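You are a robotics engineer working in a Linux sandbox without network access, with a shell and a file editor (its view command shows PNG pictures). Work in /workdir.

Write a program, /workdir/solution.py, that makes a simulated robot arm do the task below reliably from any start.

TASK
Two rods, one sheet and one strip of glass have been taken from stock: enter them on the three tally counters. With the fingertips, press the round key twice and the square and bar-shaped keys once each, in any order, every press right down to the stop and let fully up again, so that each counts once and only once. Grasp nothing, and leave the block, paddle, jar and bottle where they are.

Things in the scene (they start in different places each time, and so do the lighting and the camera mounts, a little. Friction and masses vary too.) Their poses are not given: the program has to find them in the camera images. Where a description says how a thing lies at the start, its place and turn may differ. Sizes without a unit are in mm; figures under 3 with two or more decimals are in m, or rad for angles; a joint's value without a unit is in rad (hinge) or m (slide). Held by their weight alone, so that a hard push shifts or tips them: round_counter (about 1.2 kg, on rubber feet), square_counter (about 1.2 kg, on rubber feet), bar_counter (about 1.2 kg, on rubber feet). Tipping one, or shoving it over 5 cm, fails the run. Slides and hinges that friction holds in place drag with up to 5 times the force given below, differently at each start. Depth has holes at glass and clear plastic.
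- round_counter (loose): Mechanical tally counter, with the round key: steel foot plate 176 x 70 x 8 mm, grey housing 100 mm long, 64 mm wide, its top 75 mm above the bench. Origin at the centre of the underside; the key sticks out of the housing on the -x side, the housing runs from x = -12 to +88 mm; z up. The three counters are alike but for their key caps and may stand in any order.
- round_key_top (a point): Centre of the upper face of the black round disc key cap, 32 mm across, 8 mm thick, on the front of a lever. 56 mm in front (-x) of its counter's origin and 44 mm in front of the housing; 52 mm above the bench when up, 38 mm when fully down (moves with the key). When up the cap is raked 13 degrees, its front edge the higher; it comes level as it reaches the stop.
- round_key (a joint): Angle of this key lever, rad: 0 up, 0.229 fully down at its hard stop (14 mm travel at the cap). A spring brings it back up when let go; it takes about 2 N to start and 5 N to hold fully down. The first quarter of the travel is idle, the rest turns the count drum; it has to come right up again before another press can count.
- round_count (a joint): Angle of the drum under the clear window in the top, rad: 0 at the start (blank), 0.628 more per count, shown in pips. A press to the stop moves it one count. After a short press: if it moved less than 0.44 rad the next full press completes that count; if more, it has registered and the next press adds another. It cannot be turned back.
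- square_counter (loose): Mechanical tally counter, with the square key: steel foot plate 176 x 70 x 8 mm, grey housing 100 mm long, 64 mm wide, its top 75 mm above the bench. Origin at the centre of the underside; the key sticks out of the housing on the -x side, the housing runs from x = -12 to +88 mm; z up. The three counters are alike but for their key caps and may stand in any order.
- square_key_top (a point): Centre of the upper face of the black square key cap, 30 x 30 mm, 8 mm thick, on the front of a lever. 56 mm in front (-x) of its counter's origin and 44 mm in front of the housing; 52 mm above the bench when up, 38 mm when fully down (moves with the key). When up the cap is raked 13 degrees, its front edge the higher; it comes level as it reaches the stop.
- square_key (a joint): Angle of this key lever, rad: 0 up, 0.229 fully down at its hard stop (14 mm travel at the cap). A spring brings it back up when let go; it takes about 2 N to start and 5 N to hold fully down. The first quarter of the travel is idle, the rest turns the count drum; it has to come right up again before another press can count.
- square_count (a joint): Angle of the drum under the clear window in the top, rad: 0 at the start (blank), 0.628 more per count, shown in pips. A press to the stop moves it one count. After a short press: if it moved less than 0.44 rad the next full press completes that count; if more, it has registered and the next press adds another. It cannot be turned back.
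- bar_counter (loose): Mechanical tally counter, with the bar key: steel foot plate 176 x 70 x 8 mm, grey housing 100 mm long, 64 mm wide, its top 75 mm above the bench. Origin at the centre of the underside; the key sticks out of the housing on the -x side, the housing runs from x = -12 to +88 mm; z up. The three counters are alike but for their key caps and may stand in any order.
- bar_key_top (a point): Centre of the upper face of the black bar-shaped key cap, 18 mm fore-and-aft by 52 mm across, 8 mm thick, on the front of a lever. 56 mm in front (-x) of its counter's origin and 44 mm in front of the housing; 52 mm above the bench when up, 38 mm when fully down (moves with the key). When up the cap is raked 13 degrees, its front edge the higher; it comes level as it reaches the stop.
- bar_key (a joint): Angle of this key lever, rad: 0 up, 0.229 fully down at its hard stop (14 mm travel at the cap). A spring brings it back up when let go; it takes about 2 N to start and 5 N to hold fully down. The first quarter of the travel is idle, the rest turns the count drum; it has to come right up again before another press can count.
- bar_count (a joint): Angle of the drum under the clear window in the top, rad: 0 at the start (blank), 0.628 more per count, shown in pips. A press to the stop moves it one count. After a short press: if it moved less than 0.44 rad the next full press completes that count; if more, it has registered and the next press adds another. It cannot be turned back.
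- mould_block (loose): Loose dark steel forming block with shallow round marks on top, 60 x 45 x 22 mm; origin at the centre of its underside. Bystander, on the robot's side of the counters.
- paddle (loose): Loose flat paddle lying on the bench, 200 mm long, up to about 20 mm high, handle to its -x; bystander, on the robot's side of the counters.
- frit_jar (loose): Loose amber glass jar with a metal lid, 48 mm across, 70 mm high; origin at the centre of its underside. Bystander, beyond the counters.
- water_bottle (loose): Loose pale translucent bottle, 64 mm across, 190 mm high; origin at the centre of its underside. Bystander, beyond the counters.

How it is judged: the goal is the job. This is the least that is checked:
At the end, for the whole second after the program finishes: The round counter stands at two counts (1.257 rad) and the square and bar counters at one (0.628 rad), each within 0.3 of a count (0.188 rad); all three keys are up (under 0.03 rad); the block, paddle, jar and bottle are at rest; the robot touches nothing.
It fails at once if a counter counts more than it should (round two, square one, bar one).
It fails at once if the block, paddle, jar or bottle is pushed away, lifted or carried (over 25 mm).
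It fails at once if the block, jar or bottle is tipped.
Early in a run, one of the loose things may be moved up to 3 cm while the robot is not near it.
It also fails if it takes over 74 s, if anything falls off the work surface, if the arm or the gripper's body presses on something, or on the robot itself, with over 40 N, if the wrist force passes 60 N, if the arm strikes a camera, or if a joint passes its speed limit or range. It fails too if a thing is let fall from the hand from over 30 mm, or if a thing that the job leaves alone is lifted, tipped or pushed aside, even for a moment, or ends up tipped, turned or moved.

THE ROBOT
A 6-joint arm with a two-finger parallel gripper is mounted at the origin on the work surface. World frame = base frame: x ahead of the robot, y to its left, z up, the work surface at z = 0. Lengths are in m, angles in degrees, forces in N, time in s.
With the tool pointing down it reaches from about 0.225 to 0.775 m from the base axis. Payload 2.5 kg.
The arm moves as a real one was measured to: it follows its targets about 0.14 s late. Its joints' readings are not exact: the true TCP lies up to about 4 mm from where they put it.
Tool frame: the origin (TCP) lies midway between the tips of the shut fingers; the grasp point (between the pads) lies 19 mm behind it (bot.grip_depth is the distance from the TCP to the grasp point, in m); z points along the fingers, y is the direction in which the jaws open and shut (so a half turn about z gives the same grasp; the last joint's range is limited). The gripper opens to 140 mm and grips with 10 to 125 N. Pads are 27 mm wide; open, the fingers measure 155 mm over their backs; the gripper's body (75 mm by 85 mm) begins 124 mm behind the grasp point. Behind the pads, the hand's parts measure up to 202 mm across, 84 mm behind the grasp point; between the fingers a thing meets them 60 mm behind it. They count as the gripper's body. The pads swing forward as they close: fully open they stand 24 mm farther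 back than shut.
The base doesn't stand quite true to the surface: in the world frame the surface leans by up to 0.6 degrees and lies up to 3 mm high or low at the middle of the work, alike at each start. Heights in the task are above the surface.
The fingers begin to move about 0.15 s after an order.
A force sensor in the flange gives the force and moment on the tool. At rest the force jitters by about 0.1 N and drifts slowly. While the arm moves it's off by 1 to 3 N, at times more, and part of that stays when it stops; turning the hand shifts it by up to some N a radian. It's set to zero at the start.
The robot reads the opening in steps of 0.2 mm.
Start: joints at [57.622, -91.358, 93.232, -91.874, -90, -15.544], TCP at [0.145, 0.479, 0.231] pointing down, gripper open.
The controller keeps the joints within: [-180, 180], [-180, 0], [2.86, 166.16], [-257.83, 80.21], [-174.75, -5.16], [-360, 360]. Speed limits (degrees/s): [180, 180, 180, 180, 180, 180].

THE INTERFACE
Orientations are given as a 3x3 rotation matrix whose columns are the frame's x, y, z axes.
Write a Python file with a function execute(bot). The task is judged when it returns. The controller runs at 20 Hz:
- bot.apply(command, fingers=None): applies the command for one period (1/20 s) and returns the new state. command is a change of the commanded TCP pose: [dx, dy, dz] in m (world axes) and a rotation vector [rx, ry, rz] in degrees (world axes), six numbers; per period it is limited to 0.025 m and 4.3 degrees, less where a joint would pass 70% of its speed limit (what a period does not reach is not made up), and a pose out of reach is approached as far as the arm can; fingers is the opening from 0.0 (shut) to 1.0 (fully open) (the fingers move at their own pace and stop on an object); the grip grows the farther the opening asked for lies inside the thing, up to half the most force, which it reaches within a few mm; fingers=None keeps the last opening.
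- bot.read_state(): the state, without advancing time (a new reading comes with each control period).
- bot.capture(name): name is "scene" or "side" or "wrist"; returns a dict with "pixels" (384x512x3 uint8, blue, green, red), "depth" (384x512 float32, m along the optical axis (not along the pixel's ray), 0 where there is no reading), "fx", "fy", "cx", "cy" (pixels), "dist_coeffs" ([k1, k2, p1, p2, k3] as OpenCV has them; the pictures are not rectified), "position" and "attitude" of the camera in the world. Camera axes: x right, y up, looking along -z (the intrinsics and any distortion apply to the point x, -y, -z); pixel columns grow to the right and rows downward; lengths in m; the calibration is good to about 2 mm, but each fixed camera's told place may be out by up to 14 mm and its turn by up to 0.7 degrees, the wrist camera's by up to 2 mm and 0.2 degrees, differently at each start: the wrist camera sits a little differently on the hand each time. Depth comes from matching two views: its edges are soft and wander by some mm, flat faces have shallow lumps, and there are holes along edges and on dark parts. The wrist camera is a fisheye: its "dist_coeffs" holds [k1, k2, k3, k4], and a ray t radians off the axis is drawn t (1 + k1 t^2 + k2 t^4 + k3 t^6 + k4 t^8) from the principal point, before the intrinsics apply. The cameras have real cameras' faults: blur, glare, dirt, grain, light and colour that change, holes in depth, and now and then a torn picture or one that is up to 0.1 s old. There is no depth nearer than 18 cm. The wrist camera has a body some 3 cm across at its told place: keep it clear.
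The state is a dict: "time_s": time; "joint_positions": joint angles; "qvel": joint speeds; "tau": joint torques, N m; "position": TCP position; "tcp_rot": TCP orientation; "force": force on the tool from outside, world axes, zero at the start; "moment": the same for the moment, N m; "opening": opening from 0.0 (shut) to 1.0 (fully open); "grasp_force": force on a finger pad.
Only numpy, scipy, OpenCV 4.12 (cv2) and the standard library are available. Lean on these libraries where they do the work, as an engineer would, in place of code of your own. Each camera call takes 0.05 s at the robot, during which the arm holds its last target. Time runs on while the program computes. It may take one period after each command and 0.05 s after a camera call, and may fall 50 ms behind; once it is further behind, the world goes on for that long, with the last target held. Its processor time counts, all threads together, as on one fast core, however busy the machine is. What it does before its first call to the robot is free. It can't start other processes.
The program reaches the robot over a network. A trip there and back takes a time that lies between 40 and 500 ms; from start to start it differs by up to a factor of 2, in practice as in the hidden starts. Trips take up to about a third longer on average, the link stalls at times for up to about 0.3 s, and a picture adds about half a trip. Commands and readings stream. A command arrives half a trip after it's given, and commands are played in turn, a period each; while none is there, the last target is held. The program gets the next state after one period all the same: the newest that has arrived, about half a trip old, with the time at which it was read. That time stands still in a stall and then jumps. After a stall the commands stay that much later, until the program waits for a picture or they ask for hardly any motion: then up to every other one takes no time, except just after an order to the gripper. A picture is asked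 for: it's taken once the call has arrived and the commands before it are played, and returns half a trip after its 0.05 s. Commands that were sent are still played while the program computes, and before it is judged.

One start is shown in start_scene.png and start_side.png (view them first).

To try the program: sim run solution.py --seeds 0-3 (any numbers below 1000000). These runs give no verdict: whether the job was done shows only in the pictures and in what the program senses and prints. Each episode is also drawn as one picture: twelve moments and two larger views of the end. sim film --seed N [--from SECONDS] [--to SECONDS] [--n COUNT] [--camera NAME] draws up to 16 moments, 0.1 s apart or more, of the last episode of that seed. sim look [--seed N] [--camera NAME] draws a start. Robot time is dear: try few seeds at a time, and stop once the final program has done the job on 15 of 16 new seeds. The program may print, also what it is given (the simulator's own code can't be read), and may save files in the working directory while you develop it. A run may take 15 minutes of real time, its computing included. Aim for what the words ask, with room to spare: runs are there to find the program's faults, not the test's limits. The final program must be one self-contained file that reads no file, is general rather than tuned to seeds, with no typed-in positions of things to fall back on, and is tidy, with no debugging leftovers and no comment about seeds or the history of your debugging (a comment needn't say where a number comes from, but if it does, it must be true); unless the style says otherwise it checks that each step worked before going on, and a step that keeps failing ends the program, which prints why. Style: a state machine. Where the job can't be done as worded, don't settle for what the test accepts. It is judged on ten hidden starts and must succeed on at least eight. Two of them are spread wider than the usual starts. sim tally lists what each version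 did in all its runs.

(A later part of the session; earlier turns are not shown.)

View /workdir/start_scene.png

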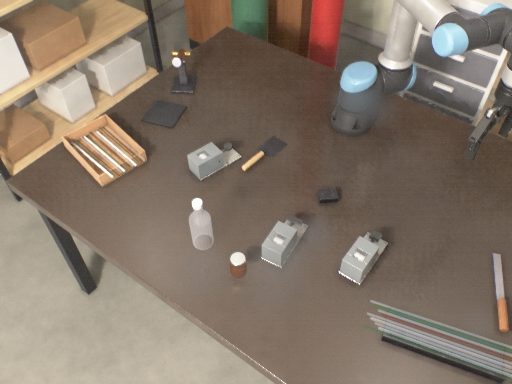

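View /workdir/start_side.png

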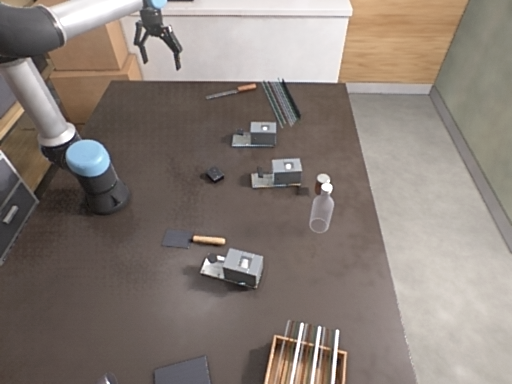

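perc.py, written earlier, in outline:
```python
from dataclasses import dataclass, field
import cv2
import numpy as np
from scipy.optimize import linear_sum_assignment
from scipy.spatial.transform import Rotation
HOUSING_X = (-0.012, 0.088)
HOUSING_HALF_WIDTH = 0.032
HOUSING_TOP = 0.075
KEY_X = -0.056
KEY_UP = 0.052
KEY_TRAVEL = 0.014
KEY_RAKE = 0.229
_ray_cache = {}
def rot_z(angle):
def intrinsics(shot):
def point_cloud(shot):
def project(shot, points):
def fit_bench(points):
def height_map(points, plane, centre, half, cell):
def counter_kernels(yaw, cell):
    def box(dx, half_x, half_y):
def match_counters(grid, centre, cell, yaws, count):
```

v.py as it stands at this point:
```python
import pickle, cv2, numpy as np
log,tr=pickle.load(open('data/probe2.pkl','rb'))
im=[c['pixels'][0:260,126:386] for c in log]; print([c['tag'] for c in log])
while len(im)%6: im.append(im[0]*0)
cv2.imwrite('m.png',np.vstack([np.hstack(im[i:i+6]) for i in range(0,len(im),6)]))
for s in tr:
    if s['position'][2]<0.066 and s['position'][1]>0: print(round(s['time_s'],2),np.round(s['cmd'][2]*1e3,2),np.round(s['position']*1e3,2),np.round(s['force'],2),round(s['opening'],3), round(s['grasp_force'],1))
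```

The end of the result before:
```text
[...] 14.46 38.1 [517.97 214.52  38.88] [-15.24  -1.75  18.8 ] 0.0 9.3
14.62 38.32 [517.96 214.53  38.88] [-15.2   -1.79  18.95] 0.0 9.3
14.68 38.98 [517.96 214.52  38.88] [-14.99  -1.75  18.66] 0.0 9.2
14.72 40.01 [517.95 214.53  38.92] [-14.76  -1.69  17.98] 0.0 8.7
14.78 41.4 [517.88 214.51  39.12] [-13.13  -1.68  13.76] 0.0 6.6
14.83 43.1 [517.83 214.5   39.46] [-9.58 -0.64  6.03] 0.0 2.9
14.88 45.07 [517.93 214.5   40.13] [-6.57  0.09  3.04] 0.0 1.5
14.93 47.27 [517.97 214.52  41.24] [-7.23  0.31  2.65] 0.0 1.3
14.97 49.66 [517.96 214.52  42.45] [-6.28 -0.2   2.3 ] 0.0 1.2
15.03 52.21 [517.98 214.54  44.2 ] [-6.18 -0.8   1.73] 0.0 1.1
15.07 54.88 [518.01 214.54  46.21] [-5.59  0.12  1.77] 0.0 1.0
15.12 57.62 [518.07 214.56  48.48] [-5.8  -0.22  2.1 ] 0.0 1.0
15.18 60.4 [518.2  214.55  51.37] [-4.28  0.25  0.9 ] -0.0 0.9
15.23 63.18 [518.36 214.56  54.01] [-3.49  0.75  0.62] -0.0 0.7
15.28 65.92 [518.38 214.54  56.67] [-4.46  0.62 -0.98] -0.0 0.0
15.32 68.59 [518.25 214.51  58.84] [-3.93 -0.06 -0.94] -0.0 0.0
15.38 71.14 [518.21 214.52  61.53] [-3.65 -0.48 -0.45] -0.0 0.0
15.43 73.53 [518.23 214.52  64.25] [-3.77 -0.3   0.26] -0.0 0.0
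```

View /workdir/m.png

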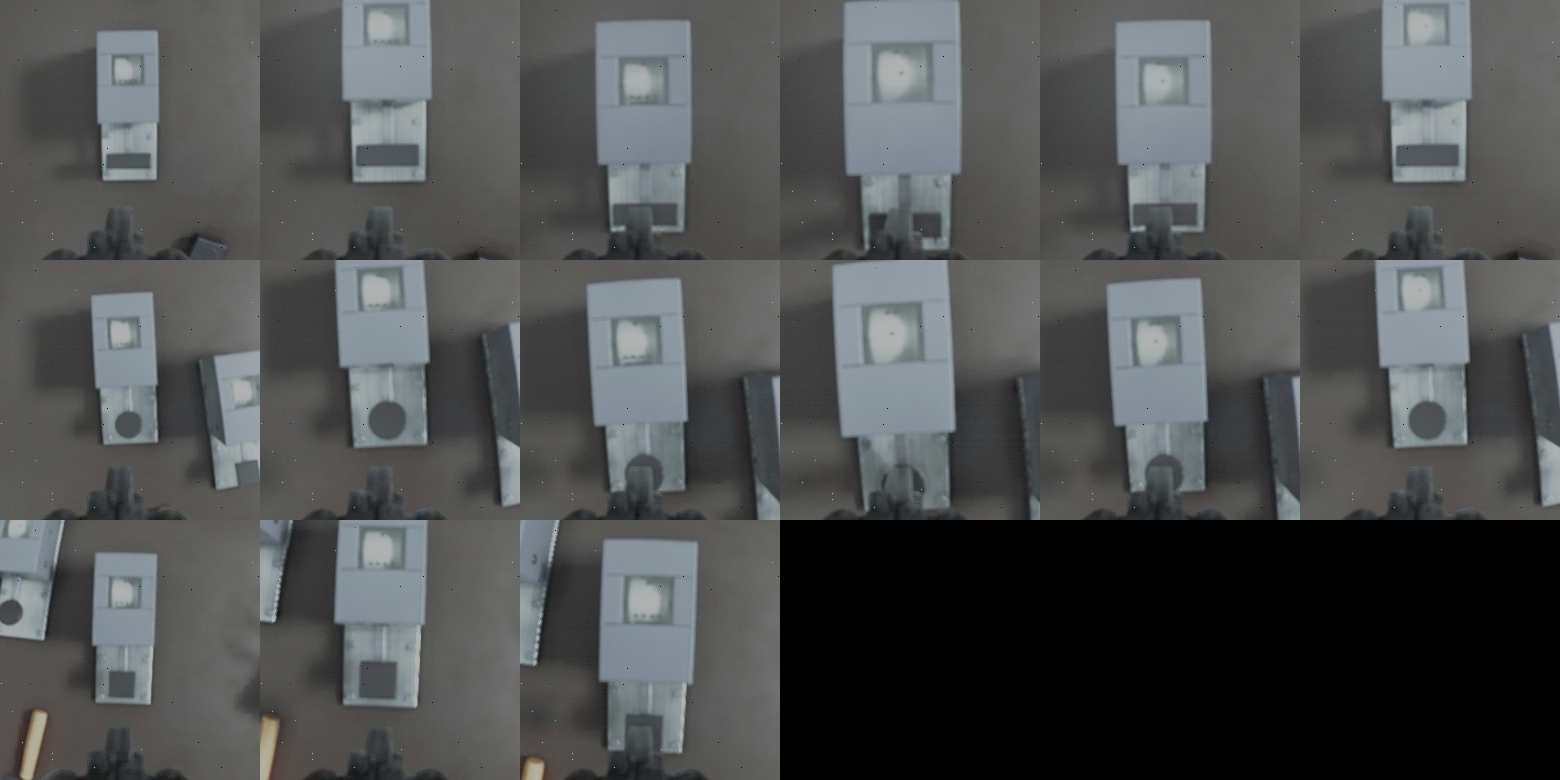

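```bash
cd /workdir; cat > v.py <<'EOF'
import pickle, cv2, numpy as np
log,tr=pickle.load(open('data/probe2.pkl','rb'))
from perc import *
for c in log:
    s=c['state']; print(c['tag'],(s['tcp_rot'].T@(c['position']-s['position'])*1e3).round(2))
    if 'hover' in c['tag']:
        P=point_cloud(c); L=(P-s['position'])@s['tcp_rot']; m=(np.abs(L[:,0]-0.01)<0.012)&(np.abs(L[:,1])<0.015)&(L[:,2]<0.012)&(L[:,2]>-0.03); print(m.sum(),(np.percentile(L[m],[5,50,95],axis=0)*1e3).round(1).tolist())
im=[cv2.resize(c['pixels'][35:125,205:295],None,fx=4,fy=4,interpolation=cv2.INTER_CUBIC) for c in log if c['tag'][:-1] in('hi','hover','down','after')]
while len(im)%4: im.append(im[0]*0)
cv2.imwrite('m.png',np.vstack([np.hstack(im[i:i+4]) for i in range(0,len(im),4)]))
for s in tr[::3]:
    if s['position'][2]<0.066 and s['position'][1]<0: print(round(s['time_s'],2),np.round(s['cmd'][2]*1e3,2),np.round(s['position']*1e3,2),np.round(s['force'],2),round(s['opening'],3), round(s['grasp_force'],1))
EOF
python3 v.py
```

View /workdir/m.png

```text
hi0 [  76.47    5.33 -222.95]
lo0 [  76.47    5.33 -222.95]
hover0 [  76.47    5.33 -222.95]
295 [[8.0, -7.5, -29.0], [13.8, -0.6, -16.3], [14.3, 5.7, -0.6]]
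down0 [  76.47    5.33 -222.95]
after0 [  76.47    5.33 -222.95]
loafter0 [  76.47    5.33 -222.95]
hi1 [  76.47    5.33 -222.95]
lo1 [  76.47    5.33 -222.95]
hover1 [  76.47    5.33 -222.94]
295 [[8.6, -7.7, -29.0], [13.9, -0.8, -16.8], [14.4, 5.2, 0.4]]
down1 [  76.47    5.33 -222.96]
after1 [  76.47    5.34 -222.95]
loafter1 [  76.47    5.33 -222.95]
hi2 [  76.47    5.33 -222.95]
lo2 [  76.47    5.33 -222.95]
hover2 [  76.47    5.33 -222.95]
305 [[10.0, -7.6, -28.6], [13.7, -0.7, -16.4], [14.2, 5.7, 1.9]]
24.73 63.87 [ 608.13 -125.48   65.73] [-3.57  0.27  0.46] -0.0 0.0
24.88 63.87 [ 608.14 -125.49   64.05] [-3.85 -0.24  0.42] -0.0 0.0
25.02 63.87 [ 608.18 -125.5    63.89] [-3.47 -0.08  0.7 ] -0.0 0.0
25.18 63.87 [ 608.18 -125.5    63.87] [-3.32 -0.08  0.61] 0.0 0.0
25.33 63.27 [ 608.19 -125.51   63.87] [-3.32 -0.2   0.59] -0.0 0.0
25.48 62.37 [ 608.2  -125.51   63.4 ] [-3.63 -0.35  0.28] -0.0 0.0
25.63 61.47 [ 608.19 -125.5    62.54] [-3.6  -0.34  0.6 ] -0.0 0.0
25.77 60.57 [ 608.18 -125.51   61.69] [-3.35  0.06  0.69] -0.0 0.0
25.93 59.67 [ 608.18 -125.51   60.8 ] [-3.07  0.39  0.38] -0.0 0.0
26.08 58.77 [ 608.18 -125.51   59.85] [-3.5  -0.41  0.97] -0.0 0.3
26.23 57.87 [ 608.18 -125.54   59.09] [-4.51  0.08  1.88] -0.0 0.7
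26.38 56.97 [ 608.16 -125.56   58.14] [-4.74 -0.07  2.19] -0.0 0.7
26.53 56.07 [ 608.15 -125.57   57.25] [-5.14 -0.77  1.73] -0.0 0.8
26.68 55.17 [ 608.14 -125.58   56.4 ] [-4.86 -0.57  2.5 ] -0.0 0.8
26.8 54.27 [ 608.13 -125.59   55.65] [-5.32 -0.85  2.82] -0.0 0.9
26.98 53.37 [ 608.11 -125.62   54.76] [-6.2  -0.26  4.13] -0.0 1.8
27.13 52.47 [ 608.09 -125.64   54.23] [-6.11 -0.59  4.36] -0.0 1.8
27.27 51.57 [ 608.05 -125.65   53.44] [-6.22 -0.26  4.03] -0.0 1.8
27.43 50.67 [ 608.03 -125.66   52.49] [-6.95 -0.36  4.21] -0.0 1.8
27.57 49.77 [ 608.02 -125.67   51.64] [-6.86 -0.31  4.38] -0.0 1.8
27.73 49.47 [ 608.01 -125.68   50.69] [-7.08 -0.49  4.43] -0.0 1.9
27.88 49.17 [ 608.   -125.69   49.9 ] [-7.13 -0.27  4.18] -0.0 1.9
28.02 48.87 [ 607.99 -125.69   49.45] [-6.93 -0.12  4.4 ] -0.0 1.9
28.18 48.57 [ 607.99 -125.69   49.11] [-6.69 -0.4   4.53] -0.0 1.9
28.33 48.27 [ 607.97 -125.7    48.81] [-6.52 -0.89  4.21] -0.0 1.9
28.48 47.97 [ 607.99 -125.7    48.51] [-6.89 -0.76  4.73] -0.0 1.9
28.62 47.67 [ 607.98 -125.7    48.23] [-6.8  -0.85  4.21] -0.0 2.0
28.78 47.37 [ 607.98 -125.71   47.91] [-6.65 -0.71  4.26] -0.0 2.0
28.93 47.07 [ 607.97 -125.71   47.63] [-7.02 -0.56  4.4 ] -0.0 2.0
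29.08 46.77 [ 607.97 -125.71   47.31] [-6.63 -0.56  4.58] -0.0 2.0
29.23 46.47 [ 607.97 -125.71   47.03] [-7.23 -0.    4.4 ] -0.0 2.0
29.38 46.17 [ 607.97 -125.71   46.72] [-7.17 -0.05  4.61] -0.0 2.0
29.53 45.87 [ 607.98 -125.72   46.42] [-6.54 -0.4   4.54] -0.0 2.0
29.68 45.57 [ 607.97 -125.72   46.12] [-6.69 -0.42  4.4 ] -0.0 2.0
29.82 45.27 [ 607.97 -125.72   45.84] [-6.98 -0.81  4.5 ] -0.0 2.1
29.98 44.97 [ 607.98 -125.72   45.52] [-7.03 -0.76  4.28] -0.0 2.1
30.12 44.67 [ 607.98 -125.73   45.24] [-7.15 -0.59  4.94] -0.0 2.1
30.28 44.37 [ 607.98 -125.73   44.92] [-7.22 -0.71  4.58] -0.0 2.1
30.43 44.07 [ 607.99 -125.73   44.65] [-6.7  -0.74  4.58] -0.0 2.1
30.58 43.77 [ 607.99 -125.73   44.33] [-6.87 -0.13  5.17] -0.0 2.1
30.73 43.47 [ 608.   -125.74   44.06] [-6.89 -0.31  4.73] -0.0 2.2
30.88 43.17 [ 608.   -125.73   43.74] [-6.83 -0.34  5.21] -0.0 2.2
31.03 42.87 [ 608.   -125.74   43.45] [-7.08 -0.51  4.96] -0.0 2.3
31.18 42.57 [ 608.02 -125.75   43.2 ] [-7.36 -0.11  5.45] -0.0 2.6
31.32 42.27 [ 608.05 -125.75   42.95] [-7.91 -0.29  6.  ] -0.0 2.9
31.48 41.97 [ 608.06 -125.76   42.69] [-8.41 -0.    7.99] -0.0 3.7
31.63 41.67 [ 608.1  -125.78   42.58] [-9.68  0.23 10.78] -0.0 5.0
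31.77 41.37 [ 608.12 -125.8    42.46] [-10.79   0.52  12.86] -0.0 6.3
31.93 41.07 [ 608.15 -125.82   42.34] [-12.19   0.56  15.15] -0.0 7.6
32.08 40.97 [ 608.17 -125.85   42.21] [-13.41   1.19  18.25] -0.0 9.0
32.23 40.97 [ 608.18 -125.85   42.17] [-13.99   1.19  19.21] -0.0 9.4
32.38 40.97 [ 608.18 -125.85   42.17] [-13.82   1.54  19.16] -0.0 9.4
32.66 41.19 [ 608.19 -125.85   42.17] [-14.07   1.11  19.63] -0.0 9.4
32.82 44.29 [ 608.11 -125.81   42.39] [-11.84   1.17  13.98] -0.0 6.8
32.97 50.2 [ 607.98 -125.68   44.23] [-6.36 -0.76  3.15] 0.0 1.2
33.11 57.86 [ 608.05 -125.62   49.21] [-5.56 -0.65  1.43] 0.0 1.0
33.26 66.22 [ 608.34 -125.53   56.56] [-2.17  0.24  1.79] -0.0 0.8
33.41 74.23 [ 608.21 -125.51   64.58] [-3.98 -0.14 -0.77] -0.0 0.0
```

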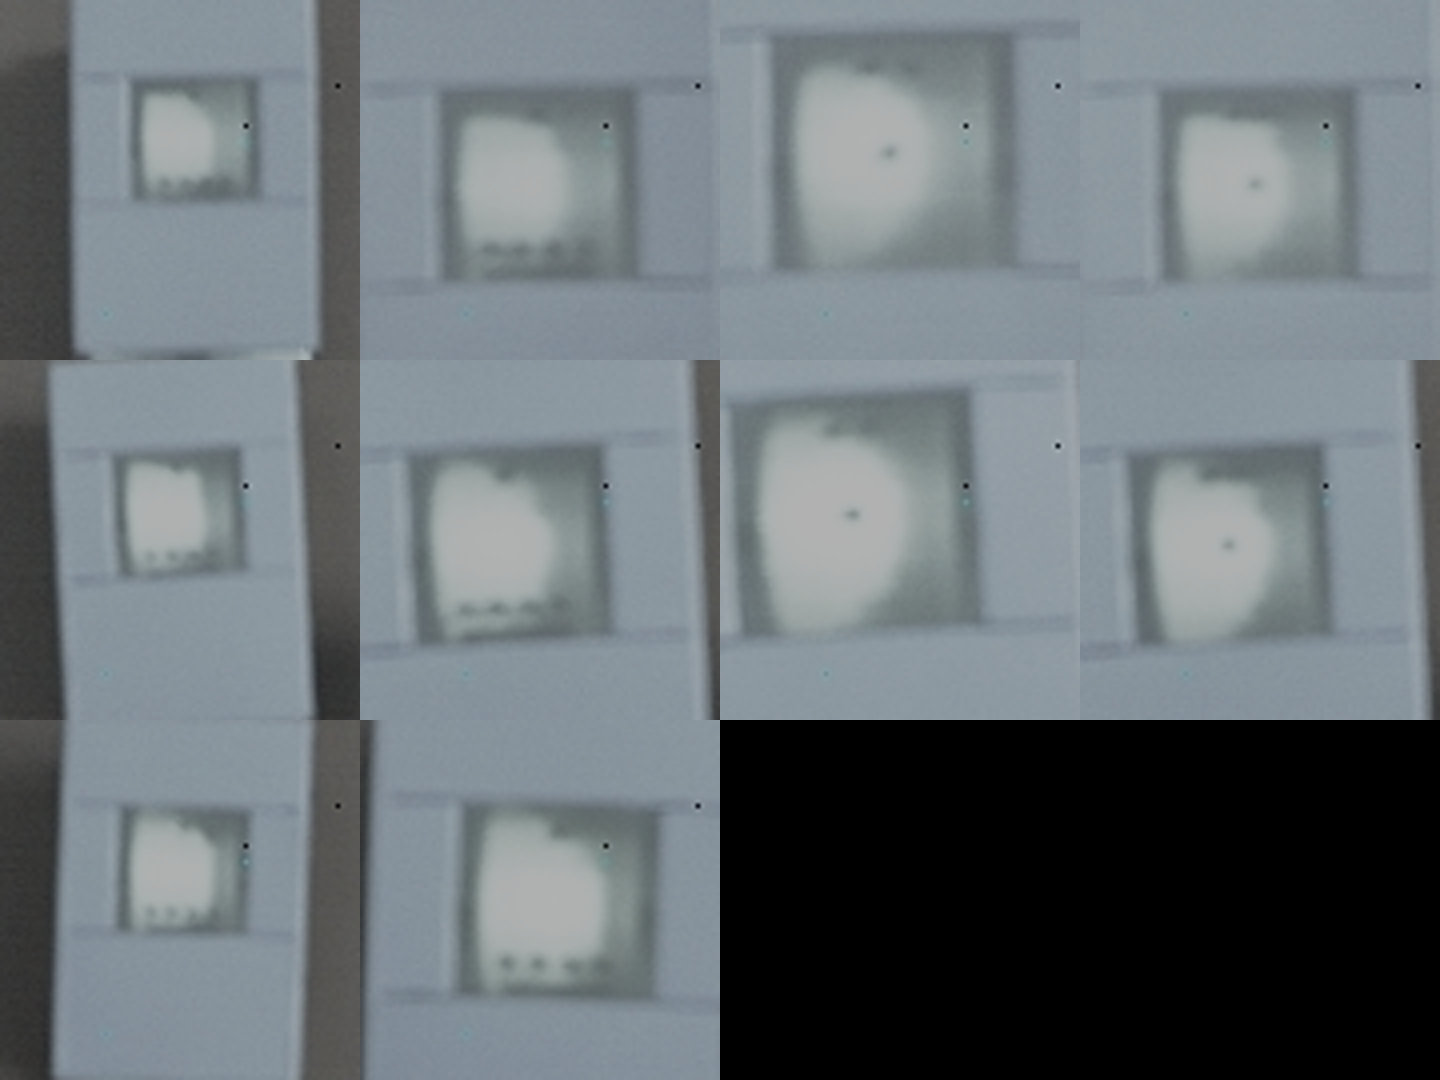

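```bash
cd /workdir; cat > v.py <<'EOF'
import pickle, cv2, numpy as np, time
cv2.setNumThreads(1)
from perc import *
log,tr=pickle.load(open('data/probe2.pkl','rb'))
pri=[([0.569,0.217],0),([0.662,-0.115],8),([0.62,-0.265],20)]
ims=[]
for c in log:
    if c['tag'][:-1] not in('hi','lo','after','loafter'): continue
    o,y=pri[int(c['tag'][-1])]; o=np.array(o); y=np.radians(y)
    t=time.process_time()
    P=point_cloud(c); t1=time.process_time(); P=P[(np.abs(P[:,:2]-o)<0.2).all(1)&(P[:,2]<0.095)]; pl=fit_bench(P)
    g=height_map(P,pl,o,0.16,0.004);t2=time.process_time(); s,o,y=match_counters(g,o,0.004,y+np.radians(np.arange(-30,31,6)),1)[0];t3=time.process_time()
    g=height_map(P,pl,o,0.11,0.002); s,o,y=match_counters(g,o,0.002,y+np.radians(np.arange(-6,7,1.5)),1)[0]
    print(c['tag'],round(s,2),o.round(4),np.degrees(y).round(1),np.diff([t,t1,t2,t3,time.process_time()]).round(3))
    R=rot_z(y); 
    def W(L):
        Q=L@R.T+np.r_[o,0]; Q[...,2]+=Q[...,:2]@pl[:2]+pl[2]; return Q
    gx,gy=np.mgrid[40:-41:-1,40:-41:-1]*0.001
    Q=W(np.dstack([KEY_X+gx,gy,KEY_UP-gx*np.tan(KEY_RAKE)])); px=project(c,Q)
    a=cv2.remap(c['pixels'],px,None,cv2.INTER_LINEAR); d=cv2.remap(c['depth'],px,None,cv2.INTER_NEAREST)
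    e=d+(Q-c['position'])@c['attitude'][:,2]
    b=cv2.applyColorMap(np.clip((e+0.01)/0.04*255,0,255).astype('uint8'),cv2.COLORMAP_TURBO); b[d==0]=0
    Q=W(np.dstack([0.038+gx/2,gy/2,0*gx+0.07])); w=cv2.remap(c['pixels'],project(c,Q),None,cv2.INTER_LINEAR)
    ims.append(np.vstack([a,b,w]))
cv2.imwrite('m.png',cv2.resize(np.hstack(ims),None,fx=2,fy=2,interpolation=0))
EOF
python3 v.py
```

View /workdir/m.png

```text
hi0 0.75 [0.575 0.216] -1.5 [0.212 0.14  0.205 0.102]
lo0 0.62 [0.5712 0.215 ] 0.0 [0.068 0.185 0.231 0.097]
after0 0.67 [0.5734 0.2091] 6.0 [0.047 0.174 0.207 0.148]
loafter0 0.62 [0.571 0.216] -1.5 [0.04  0.173 0.207 0.155]
hi1 0.75 [ 0.6638 -0.1134] 11.0 [0.028 0.113 0.18  0.175]
lo1 0.65 [ 0.6578 -0.1154] 11.0 [0.04  0.136 0.201 0.164]
after1 0.7 [ 0.6231 -0.2663] 18.5 [0.033 0.171 0.195 0.157]
loafter1 0.64 [ 0.6598 -0.1154] 11.0 [0.035 0.154 0.188 0.164]
hi2 0.76 [ 0.622  -0.2611] 17.0 [0.059 0.135 0.182 0.173]
lo2 0.63 [ 0.6157 -0.2622] 15.5 [0.043 0.143 0.176 0.178]
```

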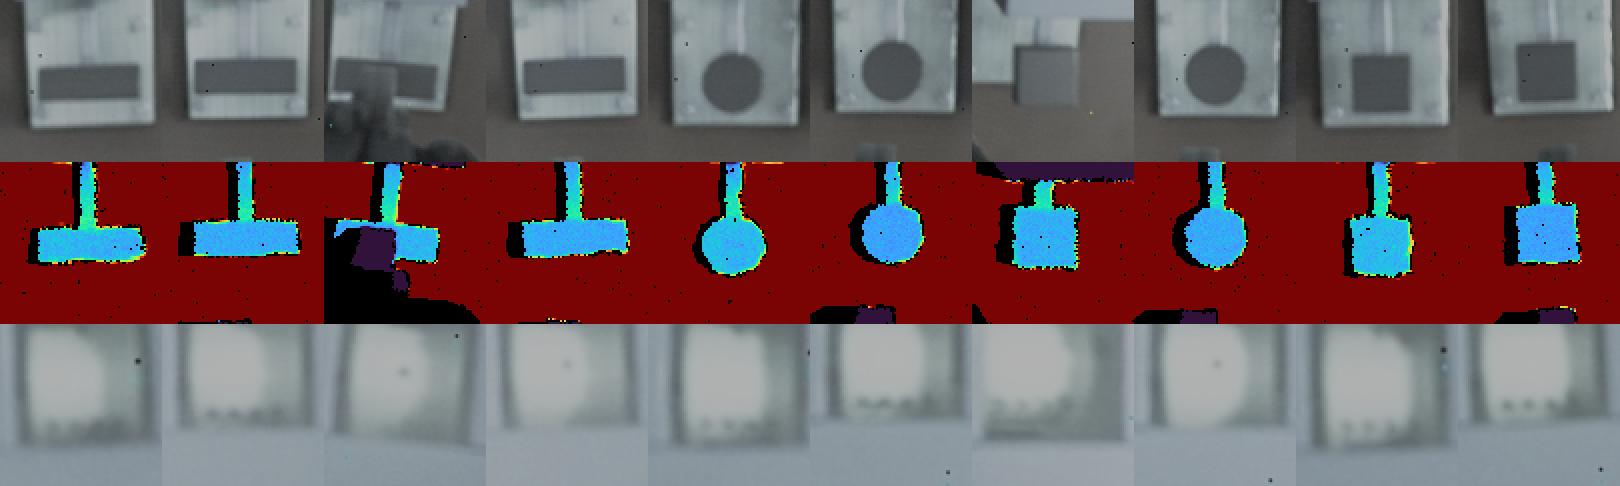

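```bash
cd /workdir; cat > solution.py <<'EOF'
"""Enter two rods, one sheet and one strip on three tally counters.

The fixed cameras find the three housings. The wrist camera then tells the key
caps apart and aims each press. The shut fingertips push a key until its hard
stop is felt at the height where it belongs, and let it up again.

States: SURVEY -> IDENTIFY (each counter) -> ASSIGN
        -> AIM -> PRESS -> RELEASE -> VERIFY (each press) -> RETREAT -> DONE
"""
from dataclasses import dataclass, field
from enum import Enum, auto

import cv2
import numpy as np
from scipy.optimize import linear_sum_assignment
from scipy.spatial.transform import Rotation

cv2.setNumThreads(1)

SHAPES = ("round", "square", "bar")
PRESSES = {"round": 2, "square": 1, "bar": 1}

# A counter in its own frame (m, rad).
HOUSING_MIDDLE = 0.038
HOUSING_HALF = (0.050, 0.032)
HOUSING_TOP = 0.075
KEY_X = -0.056
KEY_UP = 0.052
KEY_TRAVEL = 0.014
KEY_RAKE = 0.229
KEY_SWING = 0.003           # how far the cap moves forward on its way down

# Seeing.
REACH = (0.20, 0.95)        # ring about the base in which counters are sought
SEARCH_RADIUS = 0.06        # about where a counter is expected
MIN_HOUSING_SCORE = 0.35
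MIN_CAP_SCORE = 0.55
MIN_SHAPE_MARGIN = 0.06
AGREEMENT = 0.004           # between two sightings of one key
SIDE_STEPS = (0.0, 0.025, -0.025, 0.0, 0.04, -0.04)     # a new viewpoint shifts the glare

# Moving (m, s). Heights are the TCP's.
PERIOD = 0.05
TRAVEL_HEIGHT = 0.21        # clears the bottle, the tallest thing on the bench
VIEW_HEIGHT = 0.125
VIEW_SETBACK = 0.028        # keeps the fingers from hiding the cap
HOVER = 0.012               # above the centre of a cap that is up
TRAVEL_SPEED = 0.30
NEAR_SPEED = 0.12
TURN_SPEED = 0.9            # rad/s

# Pressing (m, s, N).
FAST_PUSH = 0.020
SLOW_PUSH = 0.004
STOP_WINDOW = 0.004         # the stop must be felt this close to where it is expected
STOP_FORCE = 14.0           # well above spring and drum together
LEAD = 0.0011               # how far the target may run ahead of the last reading...
ARM_STIFFNESS = 20e3        # ...besides the arm's give under load, N/m
TOUCH_FORCE = 1.5
PUSH_TIMEOUT = 9.0

MAX_TRIES = 3
DEADLINE = 70.0


class Failure(Exception):
    """A step that cannot be completed."""


def rot_z(angle):
    c, s = np.cos(angle), np.sin(angle)
    return np.array([[c, -s, 0.0], [s, c, 0.0], [0.0, 0.0, 1.0]])


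# ---------------------------------------------------------------- cameras

_rays = {}


def intrinsics(shot):
    matrix = np.array([[shot["fx"], 0, shot["cx"]], [0, shot["fy"], shot["cy"]], [0, 0, 1.0]])
    return matrix, np.asarray(shot["dist_coeffs"], float)


def point_cloud(shot, stride):
    """World points of every stride-th pixel that has a depth reading."""
    matrix, dist = intrinsics(shot)
    depth = shot["depth"][::stride, ::stride]
    lens = (matrix.tobytes(), dist.tobytes(), stride)
    if lens not in _rays:
        rows, cols = np.indices(depth.shape).reshape(2, -1) * float(stride)
        undistort = cv2.fisheye.undistortPoints if len(dist) == 4 else cv2.undistortPoints
        xy = undistort(np.stack([cols, rows], axis=1)[:, None], matrix, dist)[:, 0]
        _rays[lens] = np.c_[xy[:, 0], -xy[:, 1], -np.ones(len(xy))]
    z = depth.ravel()
    local = (_rays[lens] * z[:, None])[z > 0]
    return cv2.transform(local[:, None], np.c_[shot["attitude"], shot["position"]])[:, 0]


def project(shot, points):
    """Pixel coordinates and depths of world points in a wrist picture."""
    local = (points - shot["position"]) @ np.asarray(shot["attitude"])
    depth = -local[..., 2]
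    xy = np.stack([local[..., 0] / depth, -local[..., 1] / depth], axis=-1)
    pixels = cv2.fisheye.distortPoints(xy.reshape(-1, 1, 2), *intrinsics(shot))
    return pixels.reshape(xy.shape).astype(np.float32), depth


def fit_bench(points):
    """The bench as (a, b, c) of z = a x + b y + c, or None if too little of it is seen."""
    low = points[np.abs(points[:, 2]) < 0.04]
    if len(low) < 500:
        return None
    low = low[::1 + len(low) // 3000]
    design = np.c_[low[:, :2], np.ones(len(low))]
    plane = np.array([0.0, 0.0, np.median(low[:, 2])])
    for band in (0.02, 0.01, 0.005, 0.003):
        keep = np.abs(low[:, 2] - design @ plane) < band
        plane = np.linalg.lstsq(design[keep], low[keep, 2], rcond=None)[0]
    return plane


def bench_z(plane, points):
    return plane[0] * points[..., 0] + plane[1] * points[..., 1] + plane[2]


# ---------------------------------------------------------------- finding counters

@dataclass
class Pose:
    """Where a counter stands: its origin in the plane, its turn, and the bench under it."""
    origin: np.ndarray
    yaw: float
    bench: np.ndarray

    def to_world(self, local):
        world = np.asarray(local, float) @ rot_z(self.yaw).T + np.r_[self.origin, 0.0]
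        world[..., 2] += bench_z(self.bench, world)
        return world

    @property
    def key(self):
        return self.to_world([KEY_X, 0.0, KEY_UP])


@dataclass
class Sighting:
    """What one wrist picture shows of a counter."""
    pose: Pose
    shape_scores: np.ndarray
    key_sag: float          # how far the cap lies below its upper position


@dataclass
class Counter:
    pose: Pose
    sightings: list = field(default_factory=list)
    shape: str = ""
    count: int = 0

    @property
    def shape_scores(self):
        return np.mean([s.shape_scores for s in self.sightings], axis=0)


def counter_filters(yaw, cell):
    """Matched filters, centred on the housing, for its top and for the key."""
    n = int(np.ceil(0.11 / cell))
    gx, gy = np.mgrid[-n:n + 1, -n:n + 1].astype(np.float32) * cell
    x, y = gx * np.cos(yaw) + gy * np.sin(yaw), gy * np.cos(yaw) - gx * np.sin(yaw)

    def box(centre, half_x, half_y):
        outside = np.maximum(np.abs(x - centre) - half_x, np.abs(y) - half_y)
        return np.clip(0.5 - outside / cell, 0, 1).astype(np.float32)

    top = box(0.0, *HOUSING_HALF)
    rim = box(0.0, *np.add(HOUSING_HALF, 0.016)) - top
    key = box(KEY_X - HOUSING_MIDDLE, 0.010, 0.012)
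    return (top - rim) / top.sum(), key / key.sum()


def match_housings(points, bench, centre, radius, cell, yaws, count):
    """The best fits of a counter with its housing within radius of centre, as (score, Pose)."""
    n = int(np.ceil((radius + 0.11) / cell))
    index = np.round((points[:, :2] - centre) / cell).astype(int) + n
    inside = ((index >= 0) & (index <= 2 * n)).all(axis=1)
    heights = np.full((2 * n + 1, 2 * n + 1), -1.0)
    np.maximum.at(heights, tuple(index[inside].T), (points[:, 2] - bench_z(bench, points))[inside])
    seen = np.maximum(cv2.blur((heights > -1).astype(np.float32), (3, 3)), 0.25)
    layers = [cv2.blur((np.abs(heights - level) < band).astype(np.float32), (3, 3)) / seen
              for level, band in ((HOUSING_TOP, 0.011), (KEY_UP - 0.004, 0.014))]

    scores = []
    for yaw in yaws:
        top, key = (cv2.filter2D(layer, -1, kernel, borderType=cv2.BORDER_CONSTANT)
                    for layer, kernel in zip(layers, counter_filters(yaw, cell)))
        scores.append(top * (0.75 + 0.25 * key))
    best, turn = np.max(scores, axis=0), np.argmax(scores, axis=0)
    best[np.hypot(*np.mgrid[-n:n + 1, -n:n + 1]) * cell > radius] = -1

    fits = []
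    for _ in range(count):
        i, j = np.unravel_index(best.argmax(), best.shape)
        yaw = yaws[turn[i, j]]
        origin = centre + np.array([i - n, j - n]) * cell - HOUSING_MIDDLE * rot_z(yaw)[:2, 0]
        if best[i, j] >= MIN_HOUSING_SCORE:
            fits.append((float(best[i, j]), Pose(origin, yaw, bench)))
        cv2.circle(best, (int(j), int(i)), int(0.065 / cell), -1.0, -1)
    return fits


def survey(shots):
    """Rough poses of the counters that the fixed cameras show, the surest first."""
    groups = []
    for shot in shots:
        points = point_cloud(shot, 1)
        distance = np.hypot(points[:, 0], points[:, 1])
        points = points[(points[:, 0] > 0.1) & (distance > REACH[0]) & (distance < REACH[1])]
        bench = fit_bench(points)
        if bench is None:
            continue
        yaws = np.radians(np.arange(-84, 85, 12))
        for score, pose in match_housings(points, bench, np.array([0.5, 0.0]), 0.6, 0.007, yaws, 5):
            near = [g for g in groups if np.linalg.norm(g[0][1].origin - pose.origin) < SEARCH_RADIUS]
            if near:
                near[0].append((score, pose))
            else:
                groups.append([(score, pose)])
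    groups.sort(key=lambda g: -sum(score for score, _ in g))
    return [Pose(np.mean([p.origin for _, p in g], axis=0), np.mean([p.yaw for _, p in g]), np.zeros(3))
            for g in groups]


def cap_template(shape):
    """A cap's outline at 1 mm a cell, and a mask of the cells to compare (not the lever's)."""
    x, y = np.mgrid[-21:22, -31:32].astype(np.float32)
    outside = {"round": np.hypot(x, y) - 16,
               "square": np.maximum(np.abs(x), np.abs(y)) - 15,
               "bar": np.maximum(np.abs(x) - 9, np.abs(y) - 26)}[shape]
    lever = (x > 6) & (np.abs(y) < 8)
    return np.clip(0.5 - outside / 2, 0, 1), ((outside < 6) & ~lever).astype(np.float32)


CAP_TEMPLATES = [cap_template(shape) for shape in SHAPES]


def match_cap(shot, pose):
    """Match each cap shape, in depth and in brightness, on the plane of a key that is up.

    Returns the scores of the shapes and the centre of the cap in the world."""
    reach = 12
    half = np.array(CAP_TEMPLATES[0][0].shape) // 2 + reach
    x, y = np.mgrid[-half[0]:half[0] + 1, -half[1]:half[1] + 1] * 0.001
    plane = pose.to_world(np.dstack([KEY_X + x, y, KEY_UP - x * np.tan(KEY_RAKE)]))
    pixels, expected = project(shot, plane)
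    depth = cv2.remap(shot["depth"], pixels, None, cv2.INTER_NEAREST)
    grey = cv2.medianBlur(cv2.cvtColor(shot["pixels"], cv2.COLOR_BGR2GRAY), 3)
    dark = -cv2.remap(grey, pixels, None, cv2.INTER_LINEAR).astype(np.float32)
    raised = cv2.medianBlur((np.abs(depth - expected) < 0.012).astype(np.float32), 3)

    def correlate(image):
        fits = [cv2.matchTemplate(image, outline, cv2.TM_CCOEFF_NORMED, mask=mask)
                for outline, mask in CAP_TEMPLATES]
        return np.nan_to_num(np.array(fits), nan=0.0, posinf=0.0, neginf=0.0).clip(0, 1)

    # Glare can spoil either cue, so each counts by how well it shows any cap at all.
    cues = np.array([correlate(raised), correlate(dark)])
    fit = np.average(cues, axis=0, weights=cues.max(axis=(1, 2, 3)) ** 6 + 1e-9)
    shape, i, j = np.unravel_index(fit.argmax(), fit.shape)
    outline = CAP_TEMPLATES[shape][0]
    window = np.s_[i:i + outline.shape[0], j:j + outline.shape[1]]
    on_cap = (cv2.erode(outline, np.ones((5, 5))) == 1) & (raised[window] > 0) & (depth[window] > 0)
    centre = plane[i + half[0] - reach, j + half[1] - reach]
    if on_cap.sum() > 40:
        ratio = np.median((depth / expected)[window][on_cap])
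        centre = shot["position"] + ratio * (centre - shot["position"])
    return fit.max(axis=(1, 2)), centre


def sight(shot, guess):
    """Measure, in a wrist picture, the counter that stands near guess; None if it is not clear."""
    middle = guess.to_world([HOUSING_MIDDLE, 0.0, 0.0])[:2]
    points = point_cloud(shot, 2)
    points = points[(np.abs(points[:, :2] - middle) < 0.22).all(axis=1) & (points[:, 2] < 0.1)]
    bench = fit_bench(points)
    if bench is None:
        return None
    yaws = guess.yaw + np.radians(np.arange(-24, 25, 6))
    fits = match_housings(points, bench, middle, SEARCH_RADIUS, 0.004, yaws, 1)
    if not fits:
        return None
    pose = fits[0][1]

    # The housing's top gives the height, and its centre line and the cap give the turn.
    local = (points - np.r_[pose.origin, 0.0]) @ rot_z(pose.yaw)
    rise = points[:, 2] - bench_z(bench, points) - HOUSING_TOP
    on_top = (np.abs(local[:, :2] - [HOUSING_MIDDLE, 0.0]) < np.add(HOUSING_HALF, 0.008)).all(axis=1)
    on_top &= np.abs(rise) < 0.006
    if on_top.sum() < 200:
        return None
    pose.bench = bench + [0.0, 0.0, np.median(rise[on_top])]
    middle = pose.to_world([HOUSING_MIDDLE, np.percentile(local[on_top, 1], [5, 95]).mean(), 0.0])
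    for _ in range(2):
        scores, cap = match_cap(shot, pose)
        if scores.max() < MIN_CAP_SCORE:
            return None
        pose.yaw = np.arctan2(middle[1] - cap[1], middle[0] - cap[0])
        pose.origin = cap[:2] - KEY_X * rot_z(pose.yaw)[:2, 0]
    return Sighting(pose, scores, pose.key[2] - cap[2])


# ---------------------------------------------------------------- the arm

class Arm:
    """Moves the hand, fingers shut, and keeps track of the commanded pose."""

    def __init__(self, bot):
        self.bot = bot
        self.state = bot.read_state()
        self.target = np.array(self.state["position"], float)
        self.attitude = np.array(self.state["tcp_rot"], float)

    @property
    def time(self):
        return self.state["time_s"]

    def step(self, shift=(0.0, 0.0, 0.0), turn=(0.0, 0.0, 0.0)):
        self.target = self.target + shift
        self.state = self.bot.apply(np.r_[shift, np.degrees(turn)], 0.0)

    def move(self, waypoints, speed, yaw=None):
        """Glide through the waypoints, corners rounded, ending upright with tool x along yaw."""
        corners = np.vstack([self.target, *waypoints])
        along = np.r_[0.0, np.cumsum(np.linalg.norm(np.diff(corners, axis=0), axis=1) + 1e-9)]
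        attitude = self.attitude if yaw is None else rot_z(yaw) @ np.diag([1.0, -1.0, -1.0])
        turn = Rotation.from_matrix(attitude @ self.attitude.T).as_rotvec()
        count = int(max(along[-1] / speed, np.linalg.norm(turn) / TURN_SPEED) / PERIOD) + 1
        share = np.linspace(0.0, 1.0, count + 1)
        path = np.stack([np.interp(share * along[-1], along, c) for c in corners.T], axis=1)
        steps = np.diff(np.c_[path, np.outer(share, turn)], axis=0)
        window = np.hanning(9)[1:-1]
        for row in np.stack([np.convolve(s, window / window.sum()) for s in steps.T], axis=1):
            self.step(row[:3], row[3:])
        self.attitude = attitude

    def settle(self):
        """Wait until the readings show the hand at rest on its target, making up any shortfall."""
        goal, yaw = self.target, np.arctan2(self.attitude[1, 0], self.attitude[0, 0])
        for _ in range(MAX_TRIES):
            for _ in range(int(2.0 / PERIOD)):
                self.step()
                if (np.linalg.norm(self.state["position"] - goal) < 0.0004
                        and np.abs(self.state["qvel"]).max() < 0.5):
                    return
            self.target = np.array(self.state["position"], float)
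            self.attitude = np.array(self.state["tcp_rot"], float)
            self.move([goal], NEAR_SPEED, yaw)
        raise Failure(f"the hand does not get to {np.round(goal, 3)}")

    def lift_force(self):
        """The upward force on the tool, averaged over a short wait."""
        readings = []
        for _ in range(4):
            self.step()
            readings.append(self.state["force"][2])
        return float(np.mean(readings))


# ---------------------------------------------------------------- the job

class State(Enum):
    SURVEY = auto()
    IDENTIFY = auto()
    ASSIGN = auto()
    AIM = auto()
    PRESS = auto()
    RELEASE = auto()
    VERIFY = auto()
    RETREAT = auto()
    DONE = auto()


class Stroke(Enum):
    FULL = "reached the stop"
    SHORT = "ended before it could count"
    DOUBTFUL = "went deep enough to count, but the stop was not felt where it should be"


class Job:
    """The state machine: each state is a method that returns the next state."""

    def __init__(self, bot):
        self.bot = bot
        self.arm = Arm(bot)
        self.counters = []
        self.current = None
        self.stroke = None
        self.free_force = 0.0
        self.tries = {}

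    def run(self):
        state = State.SURVEY
        try:
            while state is not State.DONE:
                if self.arm.time > DEADLINE and state is not State.RETREAT:
                    raise Failure("out of time")
                state = getattr(self, state.name.lower())()
        except Failure as reason:
            self.say(f"stopped in {state.name}: {reason}")
            self.rise()
        else:
            self.say("done: " + ", ".join(f"{c.shape} {c.count}" for c in self.counters))

    def say(self, text):
        print(f"[{self.arm.time:5.1f} s] {text}")

    def retry(self, state, reason):
        """Go back to a state, unless the same thing keeps going wrong."""
        self.tries[reason] = self.tries.get(reason, 0) + 1
        if self.tries[reason] >= MAX_TRIES:
            raise Failure(reason)
        self.say(f"{reason}; trying again")
        return state

    def rise(self):
        self.arm.move([np.r_[self.arm.target[:2], max(self.arm.target[2], VIEW_HEIGHT)]], NEAR_SPEED)

    def look(self, counter, height, side_step):
        """Take a wrist picture of a counter and update what is known of it; None if unclear."""
        arm = self.arm
        spot = counter.pose.to_world([KEY_X - VIEW_SETBACK, side_step, height])
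        if np.linalg.norm(spot[:2] - arm.target[:2]) > 0.085:
            over = [np.r_[p[:2], max(p[2], TRAVEL_HEIGHT)] for p in (arm.target, spot)]
            arm.move([*over, spot], TRAVEL_SPEED, counter.pose.yaw)
        else:
            arm.move([spot], NEAR_SPEED, counter.pose.yaw)
        arm.settle()
        sighting = sight(self.bot.capture("wrist"), counter.pose)
        if sighting:
            counter.pose = sighting.pose
            counter.sightings.append(sighting)
        return sighting

    def confirm(self, counter):
        """Look closely until two sightings in a row agree and the key is up; False if never."""
        for side_step in SIDE_STEPS:
            before = counter.pose.key
            sighting = self.look(counter, VIEW_HEIGHT, side_step)
            if (sighting and np.linalg.norm(counter.pose.key - before) < AGREEMENT
                    and abs(sighting.key_sag) < 0.003):
                return True
        return False

    def survey(self):
        poses = survey([self.bot.capture(name) for name in ("scene", "side")])[:len(SHAPES)]
        if len(poses) < len(SHAPES):
            return self.retry(State.SURVEY, "the fixed cameras do not show three counters")
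        poses.sort(key=lambda pose: np.linalg.norm(pose.origin - self.arm.target[:2]))
        self.counters = [Counter(pose) for pose in poses]
        return State.IDENTIFY

    def identify(self):
        unseen = [c for c in self.counters if not c.sightings]
        if not unseen:
            return State.ASSIGN
        if any(self.look(unseen[0], TRAVEL_HEIGHT, step) for step in SIDE_STEPS[:MAX_TRIES]):
            return State.IDENTIFY
        return self.retry(State.SURVEY, "the wrist camera finds no counter where one was surveyed")

    def shapes_by_score(self):
        """The likeliest shape of each counter, and its lead over any other choice of the round one."""
        scores = np.array([c.shape_scores for c in self.counters])
        rows, shapes = linear_sum_assignment(scores, maximize=True)
        rival = scores.copy()
        rival[shapes == SHAPES.index("round"), SHAPES.index("round")] = -np.inf
        margin = scores[rows, shapes].sum() - rival[linear_sum_assignment(rival, maximize=True)].sum()
        return [SHAPES[s] for s in shapes], margin

    def assign(self):
        shapes, margin = self.shapes_by_score()
        if margin < MIN_SHAPE_MARGIN:
            state = self.retry(State.ASSIGN, "the round cap cannot be told from the others")
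            for counter, shape in zip(self.counters, shapes):
                if shape != "bar":
                    self.look(counter, VIEW_HEIGHT, SIDE_STEPS[len(counter.sightings) % len(SIDE_STEPS)])
            return state
        for counter, shape in zip(self.counters, shapes):
            counter.shape = shape
            self.say(f"{shape} key at {np.round(counter.pose.key, 3)}, "
                     f"turned {np.degrees(counter.pose.yaw):.0f} deg")
        self.say(f"the round cap leads by {margin:.2f}")
        return State.AIM

    def aim(self):
        waiting = [c for c in self.counters if c.count < PRESSES[c.shape]]
        if not waiting:
            return State.RETREAT
        self.current = waiting[-1]
        if not self.confirm(self.current):
            raise Failure(f"no steady view of the {self.current.shape} key")
        if self.shapes_by_score()[0] != [c.shape for c in self.counters]:
            return State.ASSIGN
        return State.PRESS

    def press(self):
        arm, pose = self.arm, self.current.pose
        hover = pose.key + [0.0, 0.0, HOVER]
        arm.move([hover + [0.0, 0.0, 0.025], hover], NEAR_SPEED, pose.yaw)
        arm.settle()
        self.free_force = arm.lift_force()
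        self.stroke = self.push(pose)
        return State.RELEASE

    def push(self, pose):
        """Push the key down along its arc until a firm, lasting force is felt.

        Readings arrive late, so near the stop the target never runs more than LEAD
        ahead of the last one; that bounds the force whatever the delay."""
        arm, key = self.arm, pose.key
        stop = key[2] - KEY_TRAVEL
        started, firm_since, peak, deepest_touch = arm.time, None, 0.0, np.inf
        while True:
            height = arm.state["position"][2] - stop
            load = arm.state["force"][2] - self.free_force
            peak = max(peak, load)
            if load > 2 * TOUCH_FORCE:
                deepest_touch = min(deepest_touch, height)
            if load < STOP_FORCE:
                firm_since = None
            elif firm_since is None:
                firm_since = arm.time
            firm = firm_since is not None and arm.time - firm_since > 0.2
            if firm or height < -STOP_WINDOW or arm.time - started > PUSH_TIMEOUT:
                break
            aimed = arm.target[2] - stop
            if firm_since is None:
                floor = min(STOP_WINDOW, height - LEAD - max(load, 0.0) / ARM_STIFFNESS)
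                speed = FAST_PUSH if aimed > STOP_WINDOW + 1e-6 else SLOW_PUSH
                aimed = np.clip(floor, aimed - speed * PERIOD, aimed)
            swing = KEY_SWING * np.clip(1 - aimed / KEY_TRAVEL, 0, 1)
            arm.step(np.r_[pose.to_world([KEY_X - swing, 0.0, 0.0])[:2], stop + aimed] - arm.target)

        self.say(f"{self.current.shape} key: {load:.0f} N (peak {peak:.0f} N) "
                 f"at {1e3 * height:+.1f} mm from the expected stop")
        if firm and abs(height) <= STOP_WINDOW:
            return Stroke.FULL
        return Stroke.SHORT if deepest_touch > KEY_TRAVEL / 2 else Stroke.DOUBTFUL

    def release(self):
        arm = self.arm
        arm.move([self.current.pose.key + [0.0, 0.0, HOVER]], NEAR_SPEED / 3)
        return State.VERIFY

    def verify(self):
        counter = self.current
        if self.stroke is Stroke.DOUBTFUL:
            raise Failure(f"the press of the {counter.shape} key {self.stroke.value}")
        if not self.confirm(counter):
            raise Failure(f"the {counter.shape} key is not seen to come up again")
        if self.stroke is Stroke.SHORT:
            return self.retry(State.PRESS, f"the press of the {counter.shape} key {self.stroke.value}")
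        counter.count += 1
        self.say(f"{counter.shape} key is up again: count {counter.count}")
        return State.PRESS if counter.count < PRESSES[counter.shape] else State.AIM

    def retreat(self):
        self.arm.move([np.r_[self.arm.target[:2], TRAVEL_HEIGHT]], TRAVEL_SPEED)
        self.arm.settle()
        return State.DONE


def execute(bot):
    Job(bot).run()
EOF
cat > rec.py <<'EOF'

import pickle as _pk, time as _tm
class _Rec:
    def __init__(s,b): s.b=b; s.log=[]; s.tr=[]; s.P=np.array(b.read_state()['position']); s.job=None
    def read_state(s): return s.b.read_state()
    def apply(s,c,f=None):
        st=s.b.apply(c,f); s.P=s.P+np.array(c[:3]); d=dict(st); d['cmd']=s.P.copy(); s.tr.append(d); return st
    def capture(s,n):
        c=s.b.capture(n); d=dict(c); d['name']=n; d['state']=s.b.read_state(); d['tag']=getattr(s,'tag',''); s.log.append(d); return c
_sight=sight
def execute(bot):
    global sight
    r=_Rec(bot); job=Job(r)
    def sg(shot,g):
        d=r.log[-1]; d['guess']=(g.origin.copy(),g.yaw,g.bench.copy()); o=_sight(shot,g)
        cur=job.current
        d['count']=None if cur is None else cur.count
        d['res']=None if o is None else (o.pose.origin.copy(),o.pose.yaw,o.pose.bench.copy(),o.shape_scores,o.key_sag)
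        print('   sight',None if o is None else ((o.pose.key*1e3).round(1),round(np.degrees(o.pose.yaw),1),o.shape_scores.round(2),round(o.key_sag*1e3,1)))
        return o
    sight=sg
    if 'read_pips' not in globals():
        rel=job.release
        def release():
            r.tag='down'; r.capture('wrist'); r.tag=''; p=job.current.pose; r.log[-1]['guess']=(p.origin.copy(),p.yaw,p.bench.copy()); r.log[-1]['count']=job.current.count+1; return rel()
        job.release=release
    try: job.run()
    finally:
        n='/workdir/data/run_%d.pkl'%(_tm.time()*1000); _pk.dump((r.log,r.tr),open(n,'wb')); print(n)
EOF
cat > v.py <<'EOF'
import pickle, time
from solution import *
log,tr=pickle.load(open('data/probe.pkl','rb'))
t=time.process_time(); print(survey(log[:2]),time.process_time()-t)
log,tr=pickle.load(open('data/probe2.pkl','rb'))
pri=[([0.569,0.217],0),([0.662,-0.115],8),([0.62,-0.265],20)]
for c in log:
    if c['tag'][:-1] not in('hi','lo','loafter'): continue
    o,y=pri[int(c['tag'][-1])]; t=time.process_time()
    s=sight(c,Pose(np.array(o)+0.02,np.radians(y),np.zeros(3)))
    print(c['tag'],(s.pose.key*1e3).round(1),np.degrees(s.pose.yaw).round(1),s.shape_scores.round(2),round(s.key_sag*1e3,1),round(time.process_time()-t,3))
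EOF
python3 v.py
```

```text
[Pose(origin=array([ 0.62505783, -0.26717832]), yaw=np.float64(0.3141592653589793), bench=array([0., 0., 0.])), Pose(origin=array([ 0.66933039, -0.11640064]), yaw=np.float64(0.20943951023931956), bench=array([0., 0., 0.])), Pose(origin=array([0.5775, 0.21  ]), yaw=np.float64(0.0), bench=array([0., 0., 0.]))] 0.641365135
hi0 [518.9 213.   52.8] 0.8 [0.58 0.57 0.9 ] 0.3 0.131
lo0 [518.1 213.   52.9] 1.2 [0.57 0.57 0.89] 0.1 0.117
loafter0 [518.1 213.   52.9] 1.3 [0.58 0.57 0.88] 0.1 0.114
hi1 [ 608.9 -126.3   55.9] 11.3 [0.94 0.81 0.44] 0.2 0.119
lo1 [ 609.1 -126.3   56.2] 11.7 [0.92 0.8  0.34] 0.3 0.116
loafter1 [ 608.4 -126.5   56.1] 11.6 [0.93 0.8  0.35] 0.1 0.117
hi2 [ 567.8 -279.3   57.1] 18.3 [0.87 0.94 0.43] 0.0 0.113
lo2 [ 567.2 -279.3   57.2] 17.9 [0.85 0.93 0.37] -0.0 0.116
```

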